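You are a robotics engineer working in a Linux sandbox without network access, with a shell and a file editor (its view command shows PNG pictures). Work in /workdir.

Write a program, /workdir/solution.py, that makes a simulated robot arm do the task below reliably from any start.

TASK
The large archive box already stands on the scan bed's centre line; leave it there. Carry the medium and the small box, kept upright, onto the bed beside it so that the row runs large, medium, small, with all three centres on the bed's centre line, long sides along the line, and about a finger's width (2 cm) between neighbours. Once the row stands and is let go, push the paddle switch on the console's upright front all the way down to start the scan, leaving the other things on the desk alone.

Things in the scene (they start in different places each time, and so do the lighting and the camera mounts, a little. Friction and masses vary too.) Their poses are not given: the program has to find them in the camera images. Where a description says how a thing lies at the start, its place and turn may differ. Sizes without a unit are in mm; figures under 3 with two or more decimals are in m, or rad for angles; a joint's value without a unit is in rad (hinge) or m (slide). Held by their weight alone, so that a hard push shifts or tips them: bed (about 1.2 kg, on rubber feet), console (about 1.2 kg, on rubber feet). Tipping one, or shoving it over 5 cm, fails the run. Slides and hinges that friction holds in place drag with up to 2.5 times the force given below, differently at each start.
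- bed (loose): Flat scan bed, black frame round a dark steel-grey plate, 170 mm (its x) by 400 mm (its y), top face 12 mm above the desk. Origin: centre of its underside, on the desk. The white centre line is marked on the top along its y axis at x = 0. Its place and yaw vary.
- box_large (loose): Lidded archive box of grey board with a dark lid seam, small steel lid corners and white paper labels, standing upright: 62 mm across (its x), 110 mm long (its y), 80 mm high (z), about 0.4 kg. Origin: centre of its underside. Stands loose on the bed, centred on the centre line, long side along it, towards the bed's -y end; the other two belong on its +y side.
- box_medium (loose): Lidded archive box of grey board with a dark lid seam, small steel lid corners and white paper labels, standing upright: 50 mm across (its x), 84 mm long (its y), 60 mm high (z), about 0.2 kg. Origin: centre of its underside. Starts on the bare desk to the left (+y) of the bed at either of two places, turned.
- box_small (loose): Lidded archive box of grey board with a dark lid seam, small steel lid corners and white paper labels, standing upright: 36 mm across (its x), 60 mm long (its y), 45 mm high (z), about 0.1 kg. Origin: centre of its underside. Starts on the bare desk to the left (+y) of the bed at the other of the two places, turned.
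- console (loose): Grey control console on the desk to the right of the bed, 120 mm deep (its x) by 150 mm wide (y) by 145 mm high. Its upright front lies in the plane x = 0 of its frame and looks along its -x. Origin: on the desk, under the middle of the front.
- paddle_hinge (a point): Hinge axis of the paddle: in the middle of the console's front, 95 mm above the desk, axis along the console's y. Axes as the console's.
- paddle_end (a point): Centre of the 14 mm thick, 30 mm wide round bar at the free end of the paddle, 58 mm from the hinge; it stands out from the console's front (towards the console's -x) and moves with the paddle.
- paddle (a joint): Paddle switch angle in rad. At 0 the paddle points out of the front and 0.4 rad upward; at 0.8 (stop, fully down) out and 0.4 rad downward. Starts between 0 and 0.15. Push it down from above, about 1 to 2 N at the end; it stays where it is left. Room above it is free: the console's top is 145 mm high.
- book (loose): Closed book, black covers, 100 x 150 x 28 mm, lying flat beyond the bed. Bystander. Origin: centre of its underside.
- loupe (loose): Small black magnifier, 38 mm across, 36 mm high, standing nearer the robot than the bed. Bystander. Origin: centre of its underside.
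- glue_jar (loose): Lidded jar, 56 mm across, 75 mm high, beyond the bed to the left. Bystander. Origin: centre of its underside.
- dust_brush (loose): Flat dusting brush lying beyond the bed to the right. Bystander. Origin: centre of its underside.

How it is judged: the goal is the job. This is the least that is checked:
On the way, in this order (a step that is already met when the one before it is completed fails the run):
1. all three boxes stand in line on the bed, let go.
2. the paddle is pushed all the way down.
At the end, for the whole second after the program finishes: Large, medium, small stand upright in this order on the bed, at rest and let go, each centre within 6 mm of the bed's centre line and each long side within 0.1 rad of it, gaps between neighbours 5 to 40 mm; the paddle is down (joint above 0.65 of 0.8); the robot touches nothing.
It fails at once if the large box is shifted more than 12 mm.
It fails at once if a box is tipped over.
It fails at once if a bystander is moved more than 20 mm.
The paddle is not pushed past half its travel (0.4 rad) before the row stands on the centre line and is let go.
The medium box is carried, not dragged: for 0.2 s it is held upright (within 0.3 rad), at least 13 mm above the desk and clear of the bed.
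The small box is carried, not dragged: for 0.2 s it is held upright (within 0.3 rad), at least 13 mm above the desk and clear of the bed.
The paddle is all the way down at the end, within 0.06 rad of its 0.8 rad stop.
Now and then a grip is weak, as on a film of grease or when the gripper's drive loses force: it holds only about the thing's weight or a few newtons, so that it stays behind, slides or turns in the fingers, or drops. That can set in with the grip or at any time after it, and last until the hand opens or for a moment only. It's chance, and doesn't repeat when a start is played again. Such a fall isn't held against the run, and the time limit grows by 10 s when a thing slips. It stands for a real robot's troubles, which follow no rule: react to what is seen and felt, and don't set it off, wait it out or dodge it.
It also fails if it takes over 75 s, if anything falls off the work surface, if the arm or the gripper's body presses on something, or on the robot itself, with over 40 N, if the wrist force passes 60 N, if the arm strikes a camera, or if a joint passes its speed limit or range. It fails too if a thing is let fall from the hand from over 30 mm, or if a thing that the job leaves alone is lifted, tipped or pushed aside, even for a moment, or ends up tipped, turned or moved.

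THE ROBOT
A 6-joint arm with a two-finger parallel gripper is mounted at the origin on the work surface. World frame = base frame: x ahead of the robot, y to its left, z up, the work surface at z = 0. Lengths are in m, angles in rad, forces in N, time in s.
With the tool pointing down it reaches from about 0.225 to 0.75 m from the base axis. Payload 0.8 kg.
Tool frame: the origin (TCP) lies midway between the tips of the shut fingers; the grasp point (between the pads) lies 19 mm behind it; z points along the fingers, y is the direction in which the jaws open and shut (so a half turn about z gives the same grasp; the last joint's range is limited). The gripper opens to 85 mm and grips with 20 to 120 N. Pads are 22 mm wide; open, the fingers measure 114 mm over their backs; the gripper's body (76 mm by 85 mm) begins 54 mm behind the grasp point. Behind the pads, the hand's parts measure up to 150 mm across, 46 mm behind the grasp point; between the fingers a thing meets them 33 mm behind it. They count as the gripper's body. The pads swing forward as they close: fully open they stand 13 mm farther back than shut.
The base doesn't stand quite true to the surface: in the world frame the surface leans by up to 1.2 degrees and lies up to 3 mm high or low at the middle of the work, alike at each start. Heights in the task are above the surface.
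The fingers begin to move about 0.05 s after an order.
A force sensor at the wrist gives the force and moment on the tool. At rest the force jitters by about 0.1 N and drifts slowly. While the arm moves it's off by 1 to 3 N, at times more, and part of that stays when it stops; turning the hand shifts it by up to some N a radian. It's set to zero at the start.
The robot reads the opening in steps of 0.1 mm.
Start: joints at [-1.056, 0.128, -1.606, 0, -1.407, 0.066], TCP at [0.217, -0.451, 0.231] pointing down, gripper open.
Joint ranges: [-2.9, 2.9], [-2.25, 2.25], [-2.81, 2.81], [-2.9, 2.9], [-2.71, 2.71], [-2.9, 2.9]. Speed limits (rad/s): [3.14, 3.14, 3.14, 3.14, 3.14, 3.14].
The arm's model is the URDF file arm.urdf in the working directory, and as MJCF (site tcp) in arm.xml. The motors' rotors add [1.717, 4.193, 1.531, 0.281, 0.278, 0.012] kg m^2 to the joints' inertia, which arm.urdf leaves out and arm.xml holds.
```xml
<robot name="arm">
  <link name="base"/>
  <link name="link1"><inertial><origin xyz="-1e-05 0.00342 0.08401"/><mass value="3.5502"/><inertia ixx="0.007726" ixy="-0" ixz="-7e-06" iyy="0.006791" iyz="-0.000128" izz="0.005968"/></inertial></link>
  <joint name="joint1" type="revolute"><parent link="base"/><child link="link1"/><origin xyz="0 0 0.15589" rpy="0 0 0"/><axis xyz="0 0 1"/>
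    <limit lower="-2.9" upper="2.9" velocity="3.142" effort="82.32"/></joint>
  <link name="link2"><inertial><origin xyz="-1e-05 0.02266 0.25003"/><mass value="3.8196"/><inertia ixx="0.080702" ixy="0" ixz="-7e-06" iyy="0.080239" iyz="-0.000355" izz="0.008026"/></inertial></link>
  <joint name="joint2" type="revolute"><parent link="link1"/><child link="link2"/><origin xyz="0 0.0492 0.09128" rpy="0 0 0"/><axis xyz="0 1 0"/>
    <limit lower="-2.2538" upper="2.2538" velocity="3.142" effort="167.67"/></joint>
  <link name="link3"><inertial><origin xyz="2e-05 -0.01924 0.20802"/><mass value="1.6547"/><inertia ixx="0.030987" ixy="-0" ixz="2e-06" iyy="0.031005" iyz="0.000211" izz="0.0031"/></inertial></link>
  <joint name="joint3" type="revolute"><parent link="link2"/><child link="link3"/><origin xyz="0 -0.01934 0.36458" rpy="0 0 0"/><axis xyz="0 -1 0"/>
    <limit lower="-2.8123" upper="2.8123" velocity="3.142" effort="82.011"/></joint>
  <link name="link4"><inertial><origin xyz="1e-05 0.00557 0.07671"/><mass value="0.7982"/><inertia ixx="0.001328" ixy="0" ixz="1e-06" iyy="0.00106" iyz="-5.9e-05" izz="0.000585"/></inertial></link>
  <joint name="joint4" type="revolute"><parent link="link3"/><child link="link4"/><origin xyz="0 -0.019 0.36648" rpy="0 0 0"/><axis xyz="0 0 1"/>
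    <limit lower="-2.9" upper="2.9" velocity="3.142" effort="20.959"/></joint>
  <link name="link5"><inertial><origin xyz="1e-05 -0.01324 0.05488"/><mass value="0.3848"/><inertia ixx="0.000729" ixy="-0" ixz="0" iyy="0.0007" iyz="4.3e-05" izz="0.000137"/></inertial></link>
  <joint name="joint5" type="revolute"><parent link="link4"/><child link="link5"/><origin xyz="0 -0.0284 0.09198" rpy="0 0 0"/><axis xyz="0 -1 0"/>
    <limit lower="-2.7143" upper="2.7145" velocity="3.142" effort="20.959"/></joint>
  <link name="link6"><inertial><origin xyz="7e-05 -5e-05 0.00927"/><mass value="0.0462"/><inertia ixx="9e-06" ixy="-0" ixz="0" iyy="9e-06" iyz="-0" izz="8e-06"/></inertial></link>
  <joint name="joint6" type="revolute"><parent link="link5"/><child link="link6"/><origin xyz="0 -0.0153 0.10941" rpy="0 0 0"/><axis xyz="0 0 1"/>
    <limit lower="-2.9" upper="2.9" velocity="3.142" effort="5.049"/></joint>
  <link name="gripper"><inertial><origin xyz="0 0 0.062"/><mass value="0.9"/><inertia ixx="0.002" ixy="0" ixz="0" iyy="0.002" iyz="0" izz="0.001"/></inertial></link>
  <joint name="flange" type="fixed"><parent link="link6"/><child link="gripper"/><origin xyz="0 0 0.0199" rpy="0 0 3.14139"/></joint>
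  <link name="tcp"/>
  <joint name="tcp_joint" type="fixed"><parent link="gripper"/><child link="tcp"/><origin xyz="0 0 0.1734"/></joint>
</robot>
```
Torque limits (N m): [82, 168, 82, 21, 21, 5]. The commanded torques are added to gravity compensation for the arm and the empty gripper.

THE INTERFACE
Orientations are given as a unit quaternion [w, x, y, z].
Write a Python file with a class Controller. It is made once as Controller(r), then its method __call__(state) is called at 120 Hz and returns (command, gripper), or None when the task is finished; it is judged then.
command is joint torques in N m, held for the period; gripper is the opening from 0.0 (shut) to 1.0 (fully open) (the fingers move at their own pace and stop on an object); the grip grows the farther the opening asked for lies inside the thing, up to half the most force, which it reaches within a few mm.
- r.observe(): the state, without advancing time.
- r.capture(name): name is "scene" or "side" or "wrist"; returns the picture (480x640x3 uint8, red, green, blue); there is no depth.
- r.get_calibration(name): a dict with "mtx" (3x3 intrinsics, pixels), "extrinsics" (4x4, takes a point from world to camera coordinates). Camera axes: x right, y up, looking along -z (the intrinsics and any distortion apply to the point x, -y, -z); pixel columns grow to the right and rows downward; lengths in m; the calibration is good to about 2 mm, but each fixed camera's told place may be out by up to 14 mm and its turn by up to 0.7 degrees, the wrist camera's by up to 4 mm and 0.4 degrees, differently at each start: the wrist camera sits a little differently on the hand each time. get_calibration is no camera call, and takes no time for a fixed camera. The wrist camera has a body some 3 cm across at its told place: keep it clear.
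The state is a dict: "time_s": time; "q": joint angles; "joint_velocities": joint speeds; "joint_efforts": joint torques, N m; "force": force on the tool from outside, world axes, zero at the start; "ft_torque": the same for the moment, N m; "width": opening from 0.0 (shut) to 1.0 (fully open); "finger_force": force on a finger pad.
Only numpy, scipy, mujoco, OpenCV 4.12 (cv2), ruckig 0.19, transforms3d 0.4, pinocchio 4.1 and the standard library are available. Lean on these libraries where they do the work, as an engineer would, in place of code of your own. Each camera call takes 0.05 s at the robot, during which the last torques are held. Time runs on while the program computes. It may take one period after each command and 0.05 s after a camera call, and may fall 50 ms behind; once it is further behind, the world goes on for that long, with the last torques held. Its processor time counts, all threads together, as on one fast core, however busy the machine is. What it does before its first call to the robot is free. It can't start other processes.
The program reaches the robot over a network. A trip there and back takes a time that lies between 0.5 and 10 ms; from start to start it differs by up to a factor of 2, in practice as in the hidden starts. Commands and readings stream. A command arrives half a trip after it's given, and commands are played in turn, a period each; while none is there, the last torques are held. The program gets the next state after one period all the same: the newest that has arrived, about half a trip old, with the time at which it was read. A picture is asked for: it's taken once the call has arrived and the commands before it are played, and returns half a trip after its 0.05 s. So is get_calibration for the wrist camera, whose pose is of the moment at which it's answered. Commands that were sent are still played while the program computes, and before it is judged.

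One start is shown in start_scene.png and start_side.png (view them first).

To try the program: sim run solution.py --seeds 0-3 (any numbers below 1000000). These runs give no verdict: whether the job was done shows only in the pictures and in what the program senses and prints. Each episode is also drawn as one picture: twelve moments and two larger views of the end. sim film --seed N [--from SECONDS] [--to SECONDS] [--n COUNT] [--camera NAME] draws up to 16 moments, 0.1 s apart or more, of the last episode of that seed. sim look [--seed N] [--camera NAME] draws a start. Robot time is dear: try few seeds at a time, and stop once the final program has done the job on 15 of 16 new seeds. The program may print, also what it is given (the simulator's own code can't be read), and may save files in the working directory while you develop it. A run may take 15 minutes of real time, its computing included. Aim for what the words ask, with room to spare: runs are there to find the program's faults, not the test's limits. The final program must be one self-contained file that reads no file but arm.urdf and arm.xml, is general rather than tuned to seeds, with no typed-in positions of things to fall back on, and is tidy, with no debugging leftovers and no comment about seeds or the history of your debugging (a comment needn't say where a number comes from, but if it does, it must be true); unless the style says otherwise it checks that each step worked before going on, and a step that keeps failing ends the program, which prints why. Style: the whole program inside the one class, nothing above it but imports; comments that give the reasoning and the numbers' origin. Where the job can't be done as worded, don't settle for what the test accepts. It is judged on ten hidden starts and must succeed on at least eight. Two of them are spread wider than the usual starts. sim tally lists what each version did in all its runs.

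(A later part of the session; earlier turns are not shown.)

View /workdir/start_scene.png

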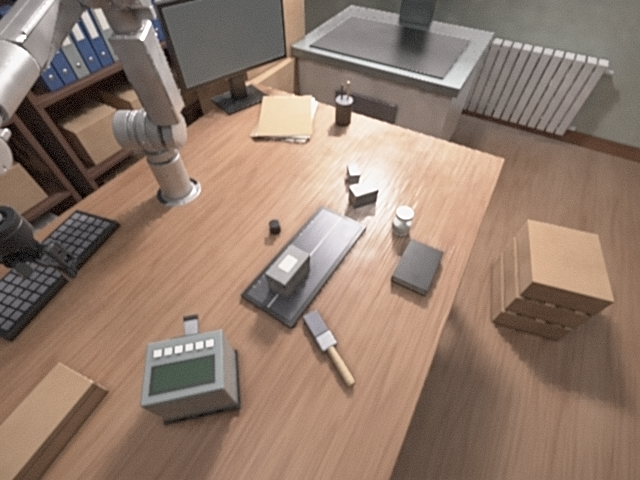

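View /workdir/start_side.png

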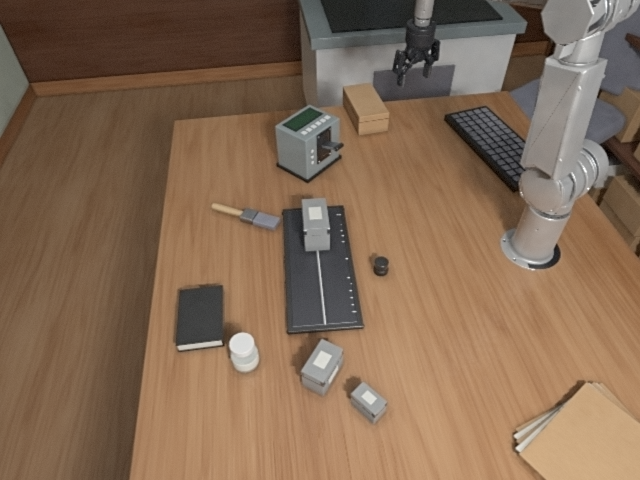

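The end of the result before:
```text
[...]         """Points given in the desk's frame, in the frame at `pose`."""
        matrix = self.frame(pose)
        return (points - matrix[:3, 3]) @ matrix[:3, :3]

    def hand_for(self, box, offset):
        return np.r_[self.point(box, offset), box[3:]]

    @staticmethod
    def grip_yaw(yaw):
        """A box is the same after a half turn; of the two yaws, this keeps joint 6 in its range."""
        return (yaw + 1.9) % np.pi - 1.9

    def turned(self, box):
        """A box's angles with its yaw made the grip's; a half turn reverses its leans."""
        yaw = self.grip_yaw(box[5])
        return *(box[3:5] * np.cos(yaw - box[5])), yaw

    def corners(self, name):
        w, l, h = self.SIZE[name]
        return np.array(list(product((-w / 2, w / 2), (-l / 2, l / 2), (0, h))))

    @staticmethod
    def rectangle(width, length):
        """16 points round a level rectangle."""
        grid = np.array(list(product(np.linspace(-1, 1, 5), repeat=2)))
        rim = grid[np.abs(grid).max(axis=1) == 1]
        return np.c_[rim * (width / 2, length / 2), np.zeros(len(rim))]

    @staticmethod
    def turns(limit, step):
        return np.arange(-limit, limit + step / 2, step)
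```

```bash
cd /workdir; python - <<'E'
import sys; sys.path.insert(0,'dev'); from ed import edit
edit('''            change = least_squares(residuals, change, args=(matches, reach / 3), method="lm", ftol=1e-3).x
''','''            change = least_squares(residuals, change, args=(matches, reach / 3), method="lm", ftol=1e-3, max_nfev=25).x
''','''                sides = ((0, 1, x0, x0, y0, y1), (0, -1, x1, x1, y0, y1), (1, 1, x0, x1, y0, y0), (1, -1, x0, x1, y1, y1))
''','''                sides = [(0, 1, x0, x0, y0, y1), (0, -1, x1, x1, y0, y1)]
                sides += [(1, 1, x0, x1, y0, y0), (1, -1, x0, x1, y1, y1)]
''','* len(poses) + 1e-6','* len(poses) + 1e-4','.max() + 1e-6\n        strides','.max() + 1e-4\n        strides',
'''        # The picture is wide enough to hang back from the limits of the reach: the wrist, 56 mm
        # higher above the shoulder than the TCP above the desk, stays within 0.77 m of it (of 0.82).
''','''        # The picture is wide enough to hang back from the limits of the reach. The wrist stays
        # within 0.77 m of the shoulder (stretched: 0.82), over which it stands TCP height + 56 mm.
''')
E
cat > dev/t8.py <<'E'
import sys; sys.path.insert(0,'dev')
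from show import *
from scipy.optimize import least_squares
n=[0]
def f(x): n[0]+=1; return np.r_[10*(x[1:]-x[:-1]**2),1-x]
r=least_squares(f,-np.ones(30),method='lm',max_nfev=25); print('nfev',r.nfev,'calls',n)
rng=np.random.default_rng(0); s=solution.Controller(R()); worst=0
for k in range(600):
    s.q_set=s.inverse_kinematics(np.array([.5,0,.1,0,0,0]),np.array([0,.3,-1.6,0,-1.3,-1.5])); d=rng.normal(size=6)*10**rng.uniform(-7,-1.3)*(k>0)
    s.state=dict(time_s=0.); stop=rng.uniform(0,1); g=s.move(s.here()+d,rng.choice([.009,.06,.2,.5]),lambda:s.state['time_s']>stop); q=s.q_set
    for _ in g: s.state['time_s']+=1/120; worst=max(worst,np.abs(s.q_set-q).max()*120); q=s.q_set
print('ok, worst joint speed',worst)
E
python dev/t8.py; python dev/t6.py 'ev(reaches=(12,6,3,2),extra=True)'; cp solution.py dev/v1.py; sim run solution.py --seeds 200-203
```

```text
nfev 25 calls [654]
ok, worst joint speed 0.7278596395819115
[[ -1.3   4.8  -8.2  15.4   4.4  -0.8  99.2  81.8  91.7  86.  100.    0.7]
 [ -0.    3.1  -8.4   7.2   3.    0.6  95.7  88.7 100.  100.  100.    1.1]
 [ -0.8   4.   -6.4  10.8   4.8   0.5  98.   85.6  92.   98.3  98.7   0.7]
 [ -0.4   3.9  -9.    6.5   5.   -0.1  99.6  77.8 100.   94.5  96.4   0.8]
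 [  0.4   2.9  -8.8  11.8   6.3  -0.   92.   87.9  82.7 100.   93.4   1.1]
 [ -1.6   4.1  -7.2  11.2   6.1   1.3  99.2  83.   81.6 100.  100.    0.8]
 [ -0.4   3.7  -9.   12.2   4.3  -0.   80.7  84.6  80.9 100.  100.    0.6]
 [ -0.3   2.6  -7.9  13.3   4.2   0.7  87.9  93.5  97.4 100.  100.    1.2]
 [  3.7   2.1  -5.2   7.1   0.1  -1.8  68.9  84.2  83.9 100.  100.    0.9]]
sd [1.5 0.8 1.2 2.9 1.7]
seed 200: ran (37.73 s, 1.58 s of it while the program computed)
  peaks (forces smoothed over 0.04 s; joint_speed as a share of its limit): {'wrist_N': 7.75, 'joint_speed': 0.62}
  printed:
    The row stands within 0.2 mm of the line, gaps [20.5 20.3] mm.
    The paddle is down at its stop.
seed 201: ran (36.44 s, 1.39 s of it while the program computed)
  peaks (forces smoothed over 0.04 s; joint_speed as a share of its limit): {'wrist_N': 10.09, 'joint_speed': 0.62}
  printed:
    The row stands within 0.2 mm of the line, gaps [20.6 20.1] mm.
    The paddle is down at its stop.
seed 202: ran (37.39 s, 1.36 s of it while the program computed)
  peaks (forces smoothed over 0.04 s; joint_speed as a share of its limit): {'wrist_N': 7.36, 'joint_speed': 0.62}
  printed:
    The row stands within 0.4 mm of the line, gaps [20.2 20.9] mm.
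    The paddle is down at its stop.
seed 203: ran (46.73 s, 1.68 s of it while the program computed)
  peaks (forces smoothed over 0.04 s; joint_speed as a share of its limit): {'wrist_N': 8.11, 'joint_speed': 0.62}
  printed:
    The medium box is not held firmly; it will be gripped anew.
    The row stands within 0.6 mm of the line, gaps [20.5 21. ] mm.
    The paddle is down at its stop.
seed 200 drawn, picture: /workdir/pics/film_27_200.png
seed 201 drawn, picture: /workdir/pics/film_27_201.png
seed 202 drawn, picture: /workdir/pics/film_27_202.png
seed 203 drawn, picture: /workdir/pics/film_27_203.png
4 run
```

```bash
cd /workdir; sim run solution.py --seeds 204-207; sim run solution.py --seeds 208-211
```

View /workdir/pics/film_27_203.png

```text
seed 204: ran (37.87 s, 1.41 s of it while the program computed)
  peaks (forces smoothed over 0.04 s; joint_speed as a share of its limit): {'wrist_N': 8.93, 'joint_speed': 0.62}
  printed:
    The row stands within 1.0 mm of the line, gaps [20.5 20.4] mm.
    The paddle is down at its stop.
seed 205: ran (37.32 s, 1.52 s of it while the program computed)
  peaks (forces smoothed over 0.04 s; joint_speed as a share of its limit): {'wrist_N': 7.53, 'joint_speed': 0.62}
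  printed:
    The row stands within 1.0 mm of the line, gaps [19.8 20.3] mm.
    The paddle is down at its stop.
seed 206: ran (45.33 s, 1.98 s of it while the program computed)
  peaks (forces smoothed over 0.04 s; joint_speed as a share of its limit): {'wrist_N': 7.35, 'joint_speed': 0.62}
  printed:
    The small box is not held firmly; it will be gripped anew.
    The row stands within 0.5 mm of the line, gaps [20.5 20.4] mm.
    The paddle is down at its stop.
seed 207: ran (38.84 s, 2.06 s of it while the program computed)
  peaks (forces smoothed over 0.04 s; joint_speed as a share of its limit): {'wrist_N': 9.97, 'joint_speed': 0.62}
  printed:
    The row stands within 0.5 mm of the line, gaps [20.3 20.7] mm.
    The paddle is down at its stop.
seed 204 drawn, picture: /workdir/pics/film_31_204.png
seed 205 drawn, picture: /workdir/pics/film_31_205.png
seed 206 drawn, picture: /workdir/pics/film_31_206.png
seed 207 drawn, picture: /workdir/pics/film_31_207.png
4 run
seed 208: ran (37.39 s, 1.23 s of it while the program computed)
  peaks (forces smoothed over 0.04 s; joint_speed as a share of its limit): {'wrist_N': 9.34, 'joint_speed': 0.62}
  printed:
    The row stands within 0.0 mm of the line, gaps [20.6 20.9] mm.
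    The paddle is down at its stop.
seed 209: ran (38.96 s, 1.46 s of it while the program computed)
  peaks (forces smoothed over 0.04 s; joint_speed as a share of its limit): {'wrist_N': 8.9, 'joint_speed': 0.62}
  printed:
    The row stands within 1.4 mm of the line, gaps [20.2 20.8] mm.
    The paddle is down at its stop.
seed 210: ran (37.94 s, 1.64 s of it while the program computed)
  peaks (forces smoothed over 0.04 s; joint_speed as a share of its limit): {'wrist_N': 7.13, 'joint_speed': 0.62}
  printed:
    The row stands within 0.5 mm of the line, gaps [21. 20.] mm.
    The paddle is down at its stop.
seed 211: ran (44.88 s, 1.23 s of it while the program computed)
  peaks (forces smoothed over 0.04 s; joint_speed as a share of its limit): {'wrist_N': 7.26, 'joint_speed': 0.62}
  printed:
    The medium box is not held firmly; it will be gripped anew.
    The row stands within 0.5 mm of the line, gaps [20.6 20.9] mm.
    The paddle is down at its stop.
seed 208 drawn, picture: /workdir/pics/film_35_208.png
seed 209 drawn, picture: /workdir/pics/film_35_209.png
seed 210 drawn, picture: /workdir/pics/film_35_210.png
seed 211 drawn, picture: /workdir/pics/film_35_211.png
4 run
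```

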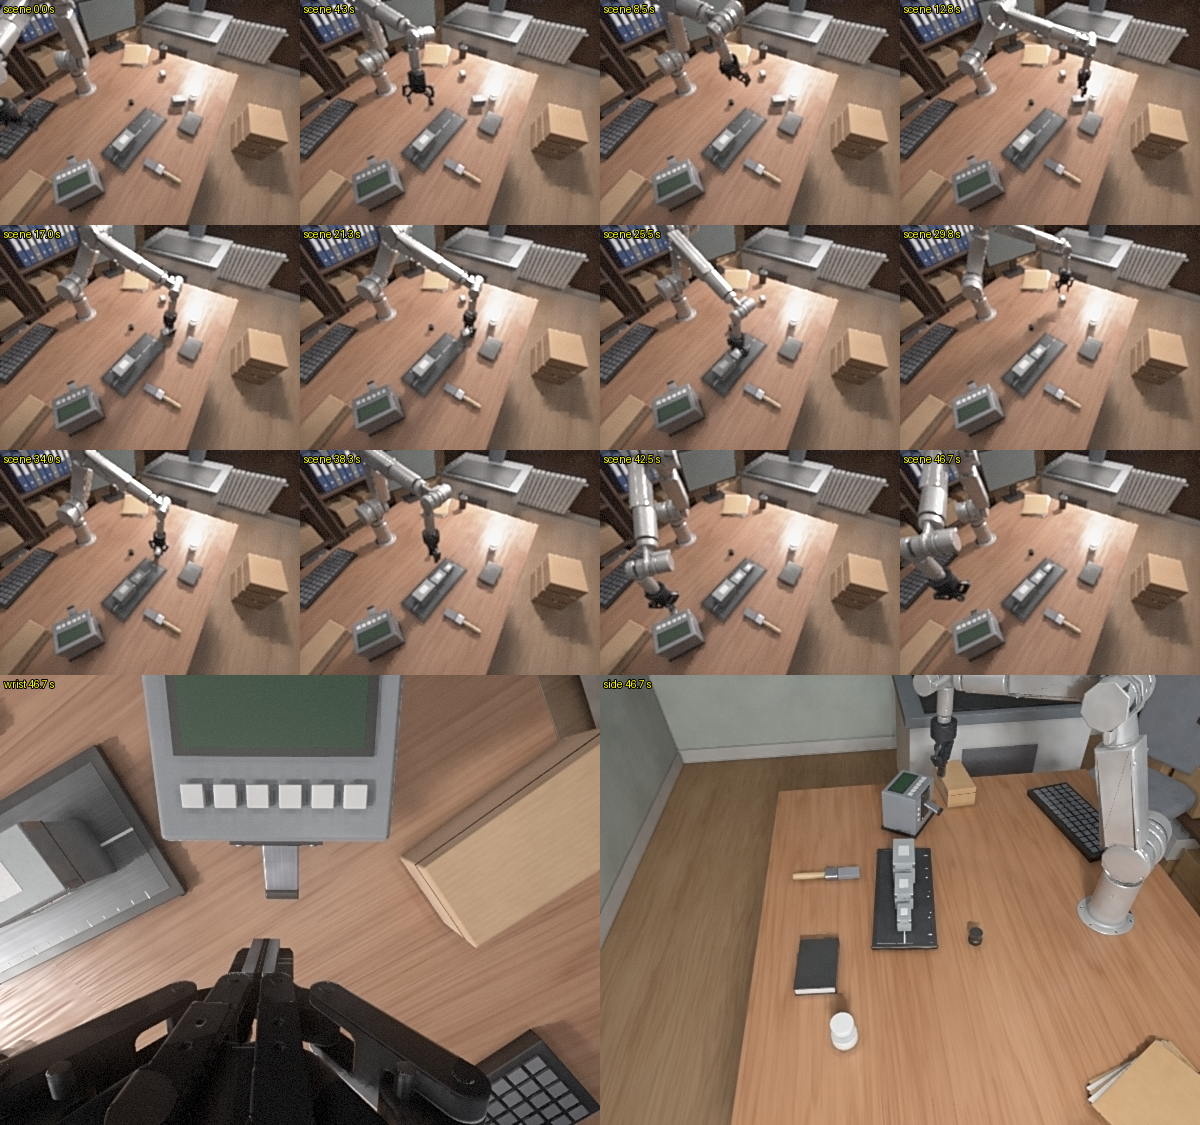

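```bash
cd /workdir; sim run solution.py --seeds 212-215; cat > dev/diff.py <<'E'
import cv2,numpy as np,glob,subprocess,os
ims=[];ends=[]
for seed in range(200,216):
    o=subprocess.run(f'sim look --seed {seed} --camera side',shell=True,capture_output=True,text=True).stdout.split()[-1]
    a=cv2.resize(cv2.imread(o),(600,450),interpolation=cv2.INTER_AREA); b=cv2.imread(glob.glob(f'pics/film_*_{seed}.png')[0])[675:1125,600:1200]
    g=lambda x:cv2.GaussianBlur(x.astype(np.float32),(0,0),1); A,B=g(a),g(b); B*=np.median(A/(B+1),axis=(0,1))
    d=np.abs(A-B).max(2); v=(b*.9).astype(np.uint8); v[d>22]=(0,0,255)
    v=cv2.resize(v[70:450,130:450],(480,570),interpolation=cv2.INTER_CUBIC); cv2.putText(v,str(seed),(5,22),0,.7,(0,255,255),2); ims.append(v)
    ends.append(cv2.resize(b[70:330,220:400],(360,520),interpolation=cv2.INTER_CUBIC))
cv2.imwrite('pics/m.png',np.vstack([np.hstack(ims[i*4:i*4+4]) for i in range(4)]))
cv2.imwrite('pics/p.png',np.vstack([np.hstack(ends[i*4:i*4+4]) for i in range(4)]))
E
python dev/diff.py
```

View /workdir/pics/m.png

View /workdir/pics/p.png

```text
seed 212: ran (38.43 s, 1.62 s of it while the program computed)
  peaks (forces smoothed over 0.04 s; joint_speed as a share of its limit): {'wrist_N': 6.57, 'joint_speed': 0.62}
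  printed:
    The row stands within 0.7 mm of the line, gaps [20. 21.] mm.
    The paddle is down at its stop.
seed 213: ran (43.49 s, 2.52 s of it while the program computed)
  peaks (forces smoothed over 0.04 s; joint_speed as a share of its limit): {'wrist_N': 10.29, 'joint_speed': 0.62}
  printed:
    The small box is not held firmly; it will be gripped anew.
    The row stands within 0.3 mm of the line, gaps [20.4 20.8] mm.
    The paddle is down at its stop.
seed 214: ran (38.0 s, 2.13 s of it while the program computed)
  peaks (forces smoothed over 0.04 s; joint_speed as a share of its limit): {'wrist_N': 8.27, 'joint_speed': 0.62}
  printed:
    The row stands within 0.5 mm of the line, gaps [20.3 20.6] mm.
    The paddle is down at its stop.
seed 215: ran (39.39 s, 1.7 s of it while the program computed)
  peaks (forces smoothed over 0.04 s; joint_speed as a share of its limit): {'wrist_N': 6.75, 'joint_speed': 0.62}
  printed:
    The small box is not held firmly; it will be gripped anew.
    The row stands within 0.4 mm of the line, gaps [20.  21.3] mm.
    The paddle is down at its stop.
seed 212 drawn, picture: /workdir/pics/film_39_212.png
seed 213 drawn, picture: /workdir/pics/film_39_213.png
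seed 214 drawn, picture: /workdir/pics/film_39_214.png
seed 215 drawn, picture: /workdir/pics/film_39_215.png
4 run
```

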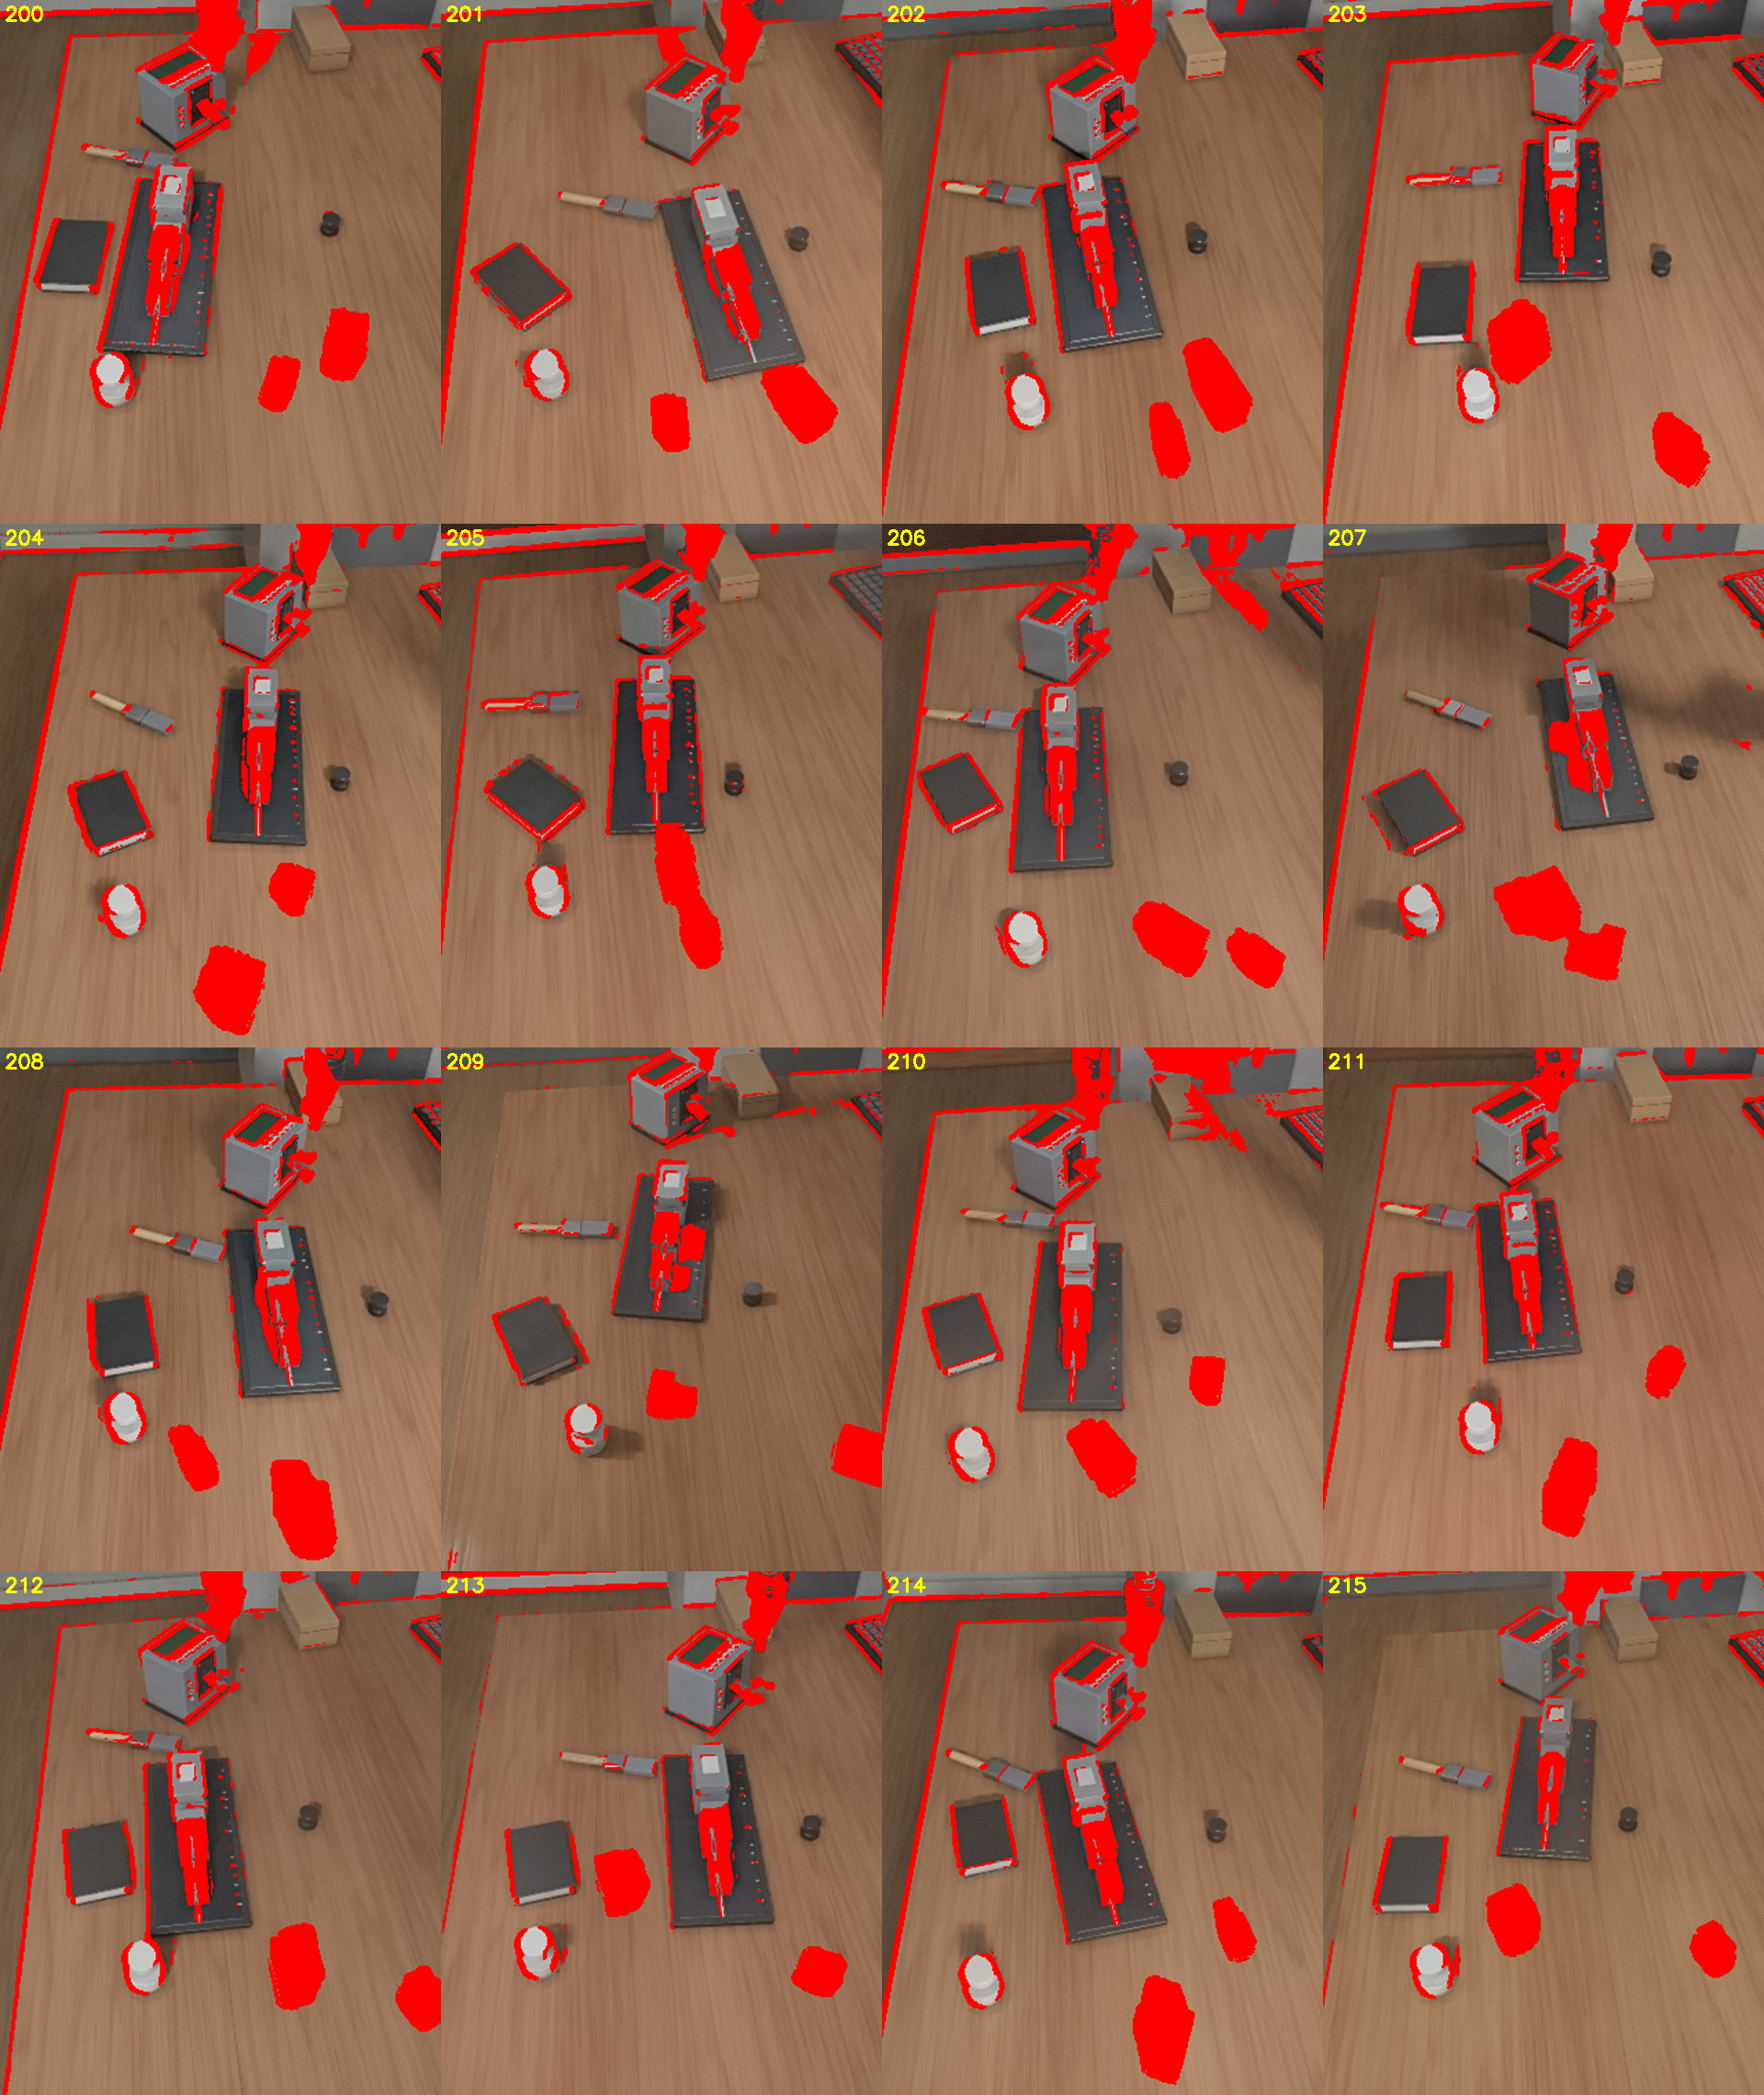

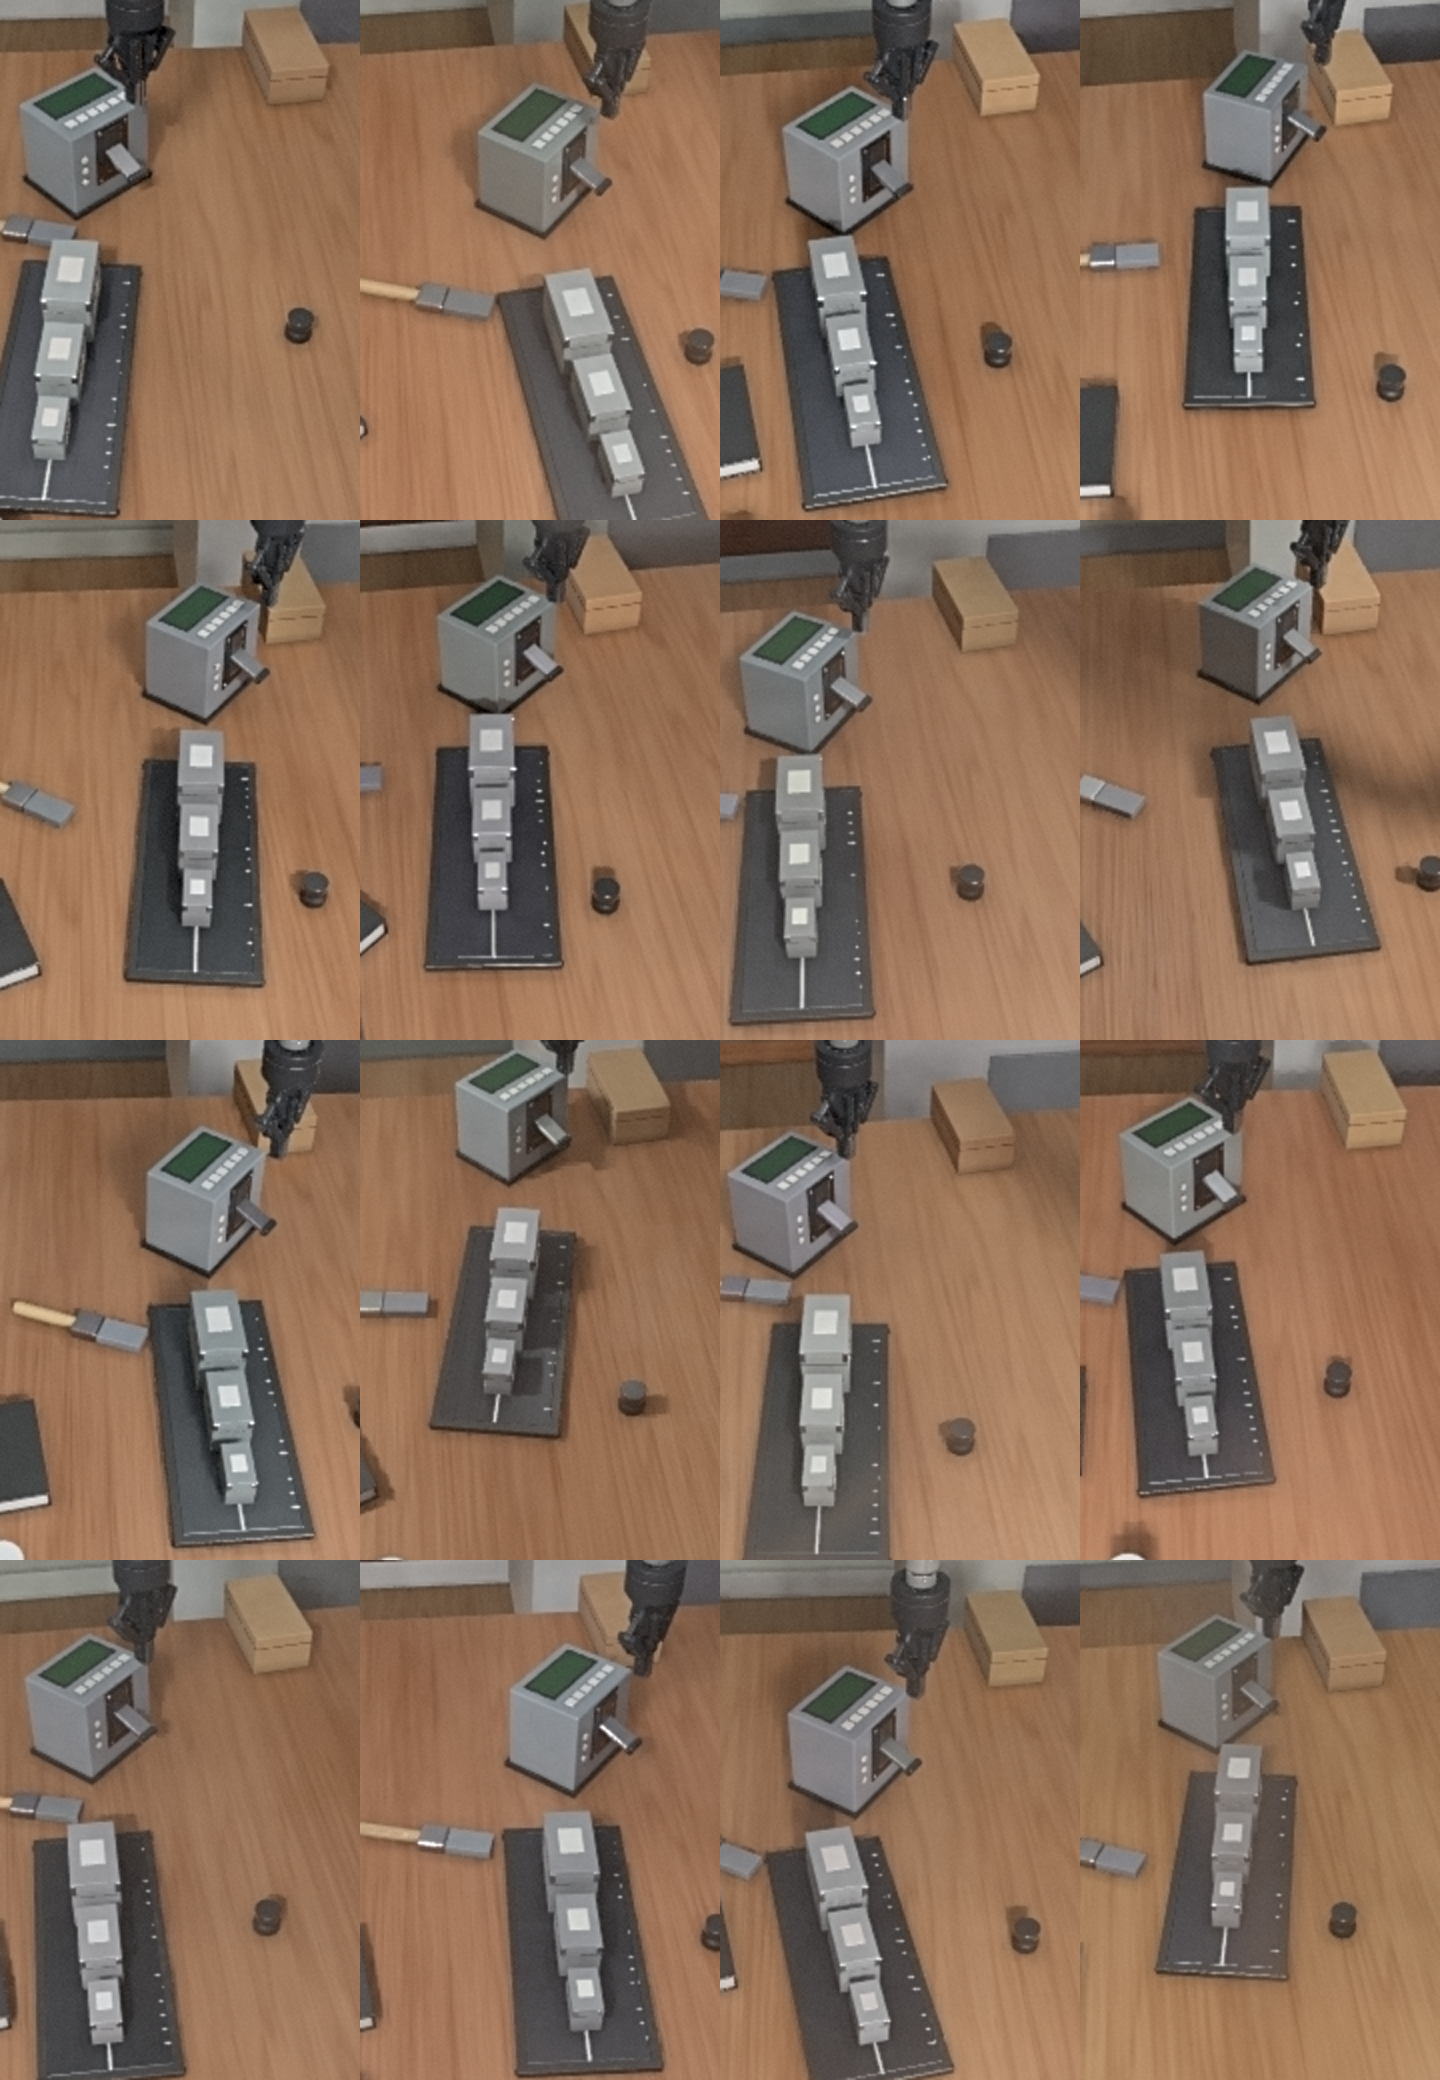

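```bash
cd /workdir; python - <<'E'
t=open('dev/diff.py').read()
t=t.replace("    g=lambda x","""    gr=lambda x:cv2.cvtColor(x,cv2.COLOR_BGR2GRAY).astype(np.float32); mk=np.full((450,600),255,np.uint8); mk[:130,290:]=0; mk[:260,470:]=0; mk[:20]=0
    H=cv2.findTransformECC(gr(b),gr(a),np.eye(2,3,dtype=np.float32),cv2.MOTION_AFFINE,(3,100,1e-6),mk,5)[1]; a=cv2.warpAffine(a,H,(600,450),flags=cv2.WARP_INVERSE_MAP|cv2.INTER_LINEAR,borderMode=cv2.BORDER_REPLICATE)
    g=lambda x""")
open('dev/diff.py','w').write(t)
E
python dev/diff.py; cmp solution.py dev/v1.py && echo unchanged; sim tally | tail -8; grep -niE "seed|debug|todo" solution.py
```

View /workdir/pics/m.png

```text
unchanged
version 7, dev/traced.py: 3 runs, on seeds 0,6-7; peak wrist force 10 N, highest fall 0 mm, largest shift of a thing to be left alone 0 mm
version 8, dev/traced.py: 3 runs, on seeds 1-3; peak wrist force 10 N, highest fall 0 mm, largest shift of a thing to be left alone 0 mm
version 9, dev/traced.py: 3 runs, on seeds 126,139,141; peak wrist force 10 N, highest fall 0 mm, largest shift of a thing to be left alone 0 mm
version 10, dev/traced.py: 2 runs, on seeds 4-5; peak wrist force 17 N, highest fall 5 mm, largest shift of a thing to be left alone 0 mm
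version 11, dev/traced.py: 1 runs, on seeds 5; peak wrist force 15 N, highest fall 5 mm, largest shift of a thing to be left alone 0 mm
version 12, dev/traced.py: 1 runs, on seeds 8; peak wrist force 1 N, highest fall 0 mm, largest shift of a thing to be left alone 0 mm
version 13, dev/traced.py: 1 runs, on seeds 8; peak wrist force 8 N, highest fall 0 mm, largest shift of a thing to be left alone 0 mm
version 14, solution.py as it stands: 16 runs, on seeds 200-215; peak wrist force 10 N, highest fall 0 mm, largest shift of a thing to be left alone 0 mm
```

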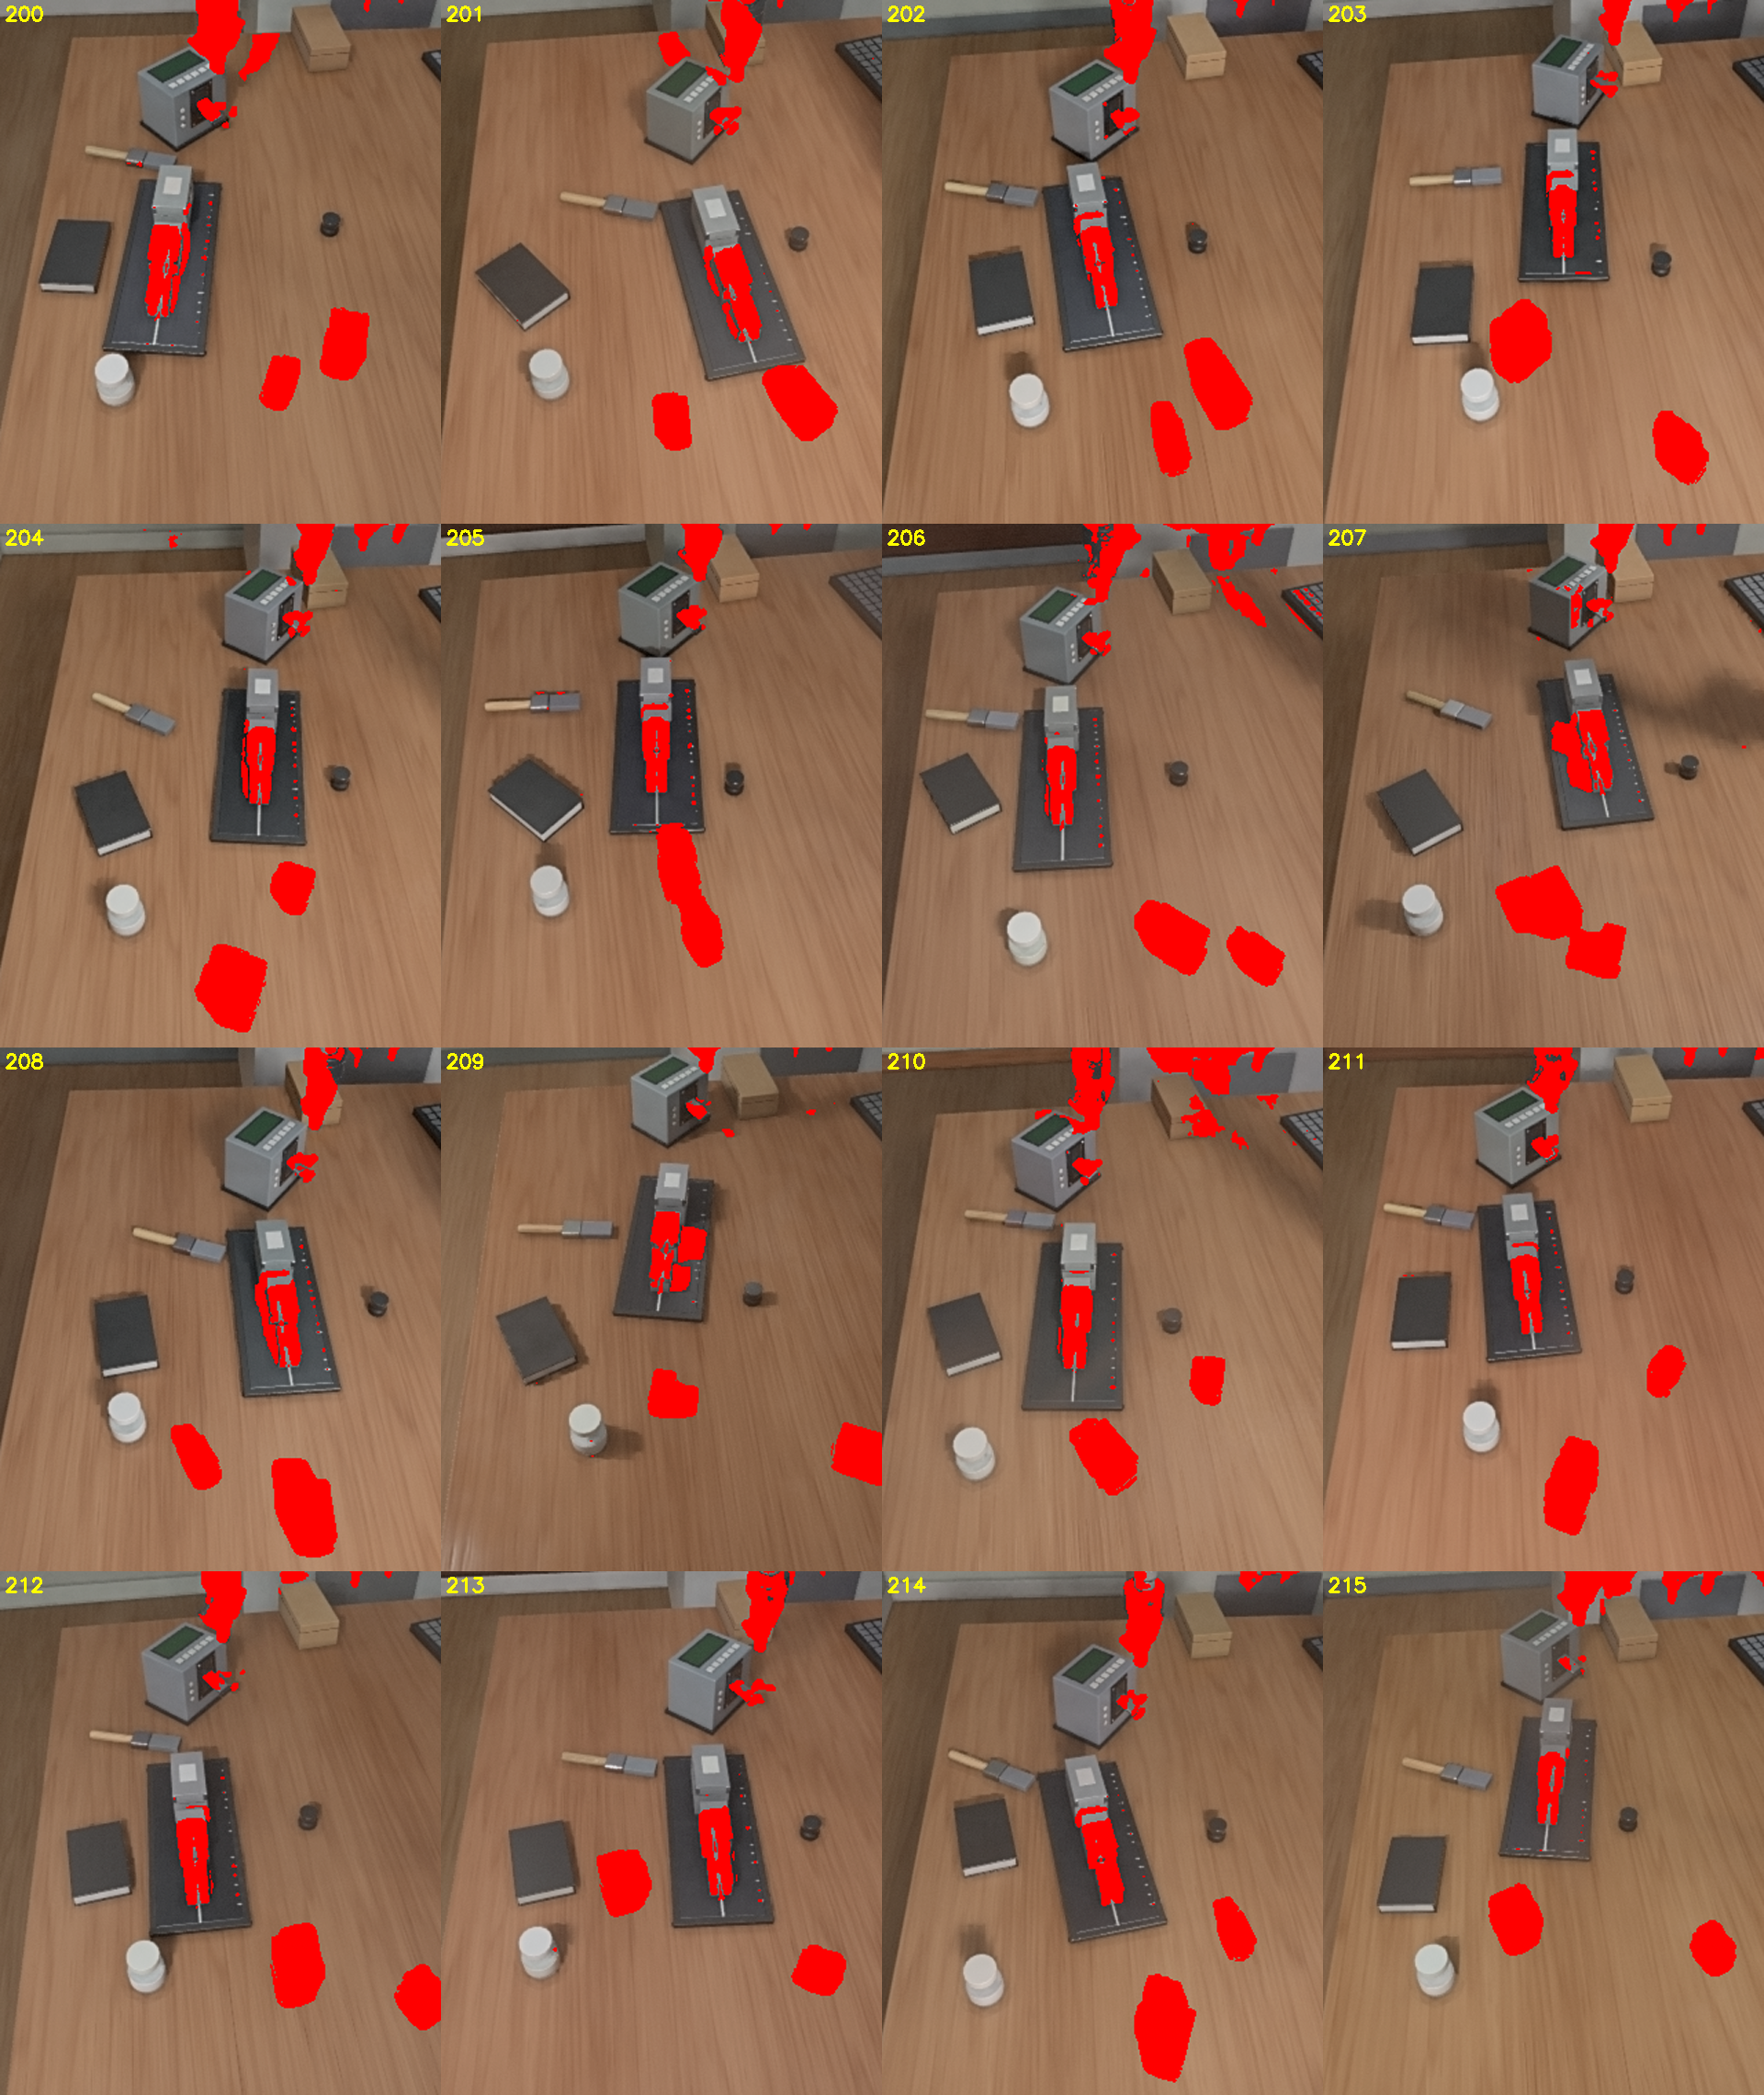

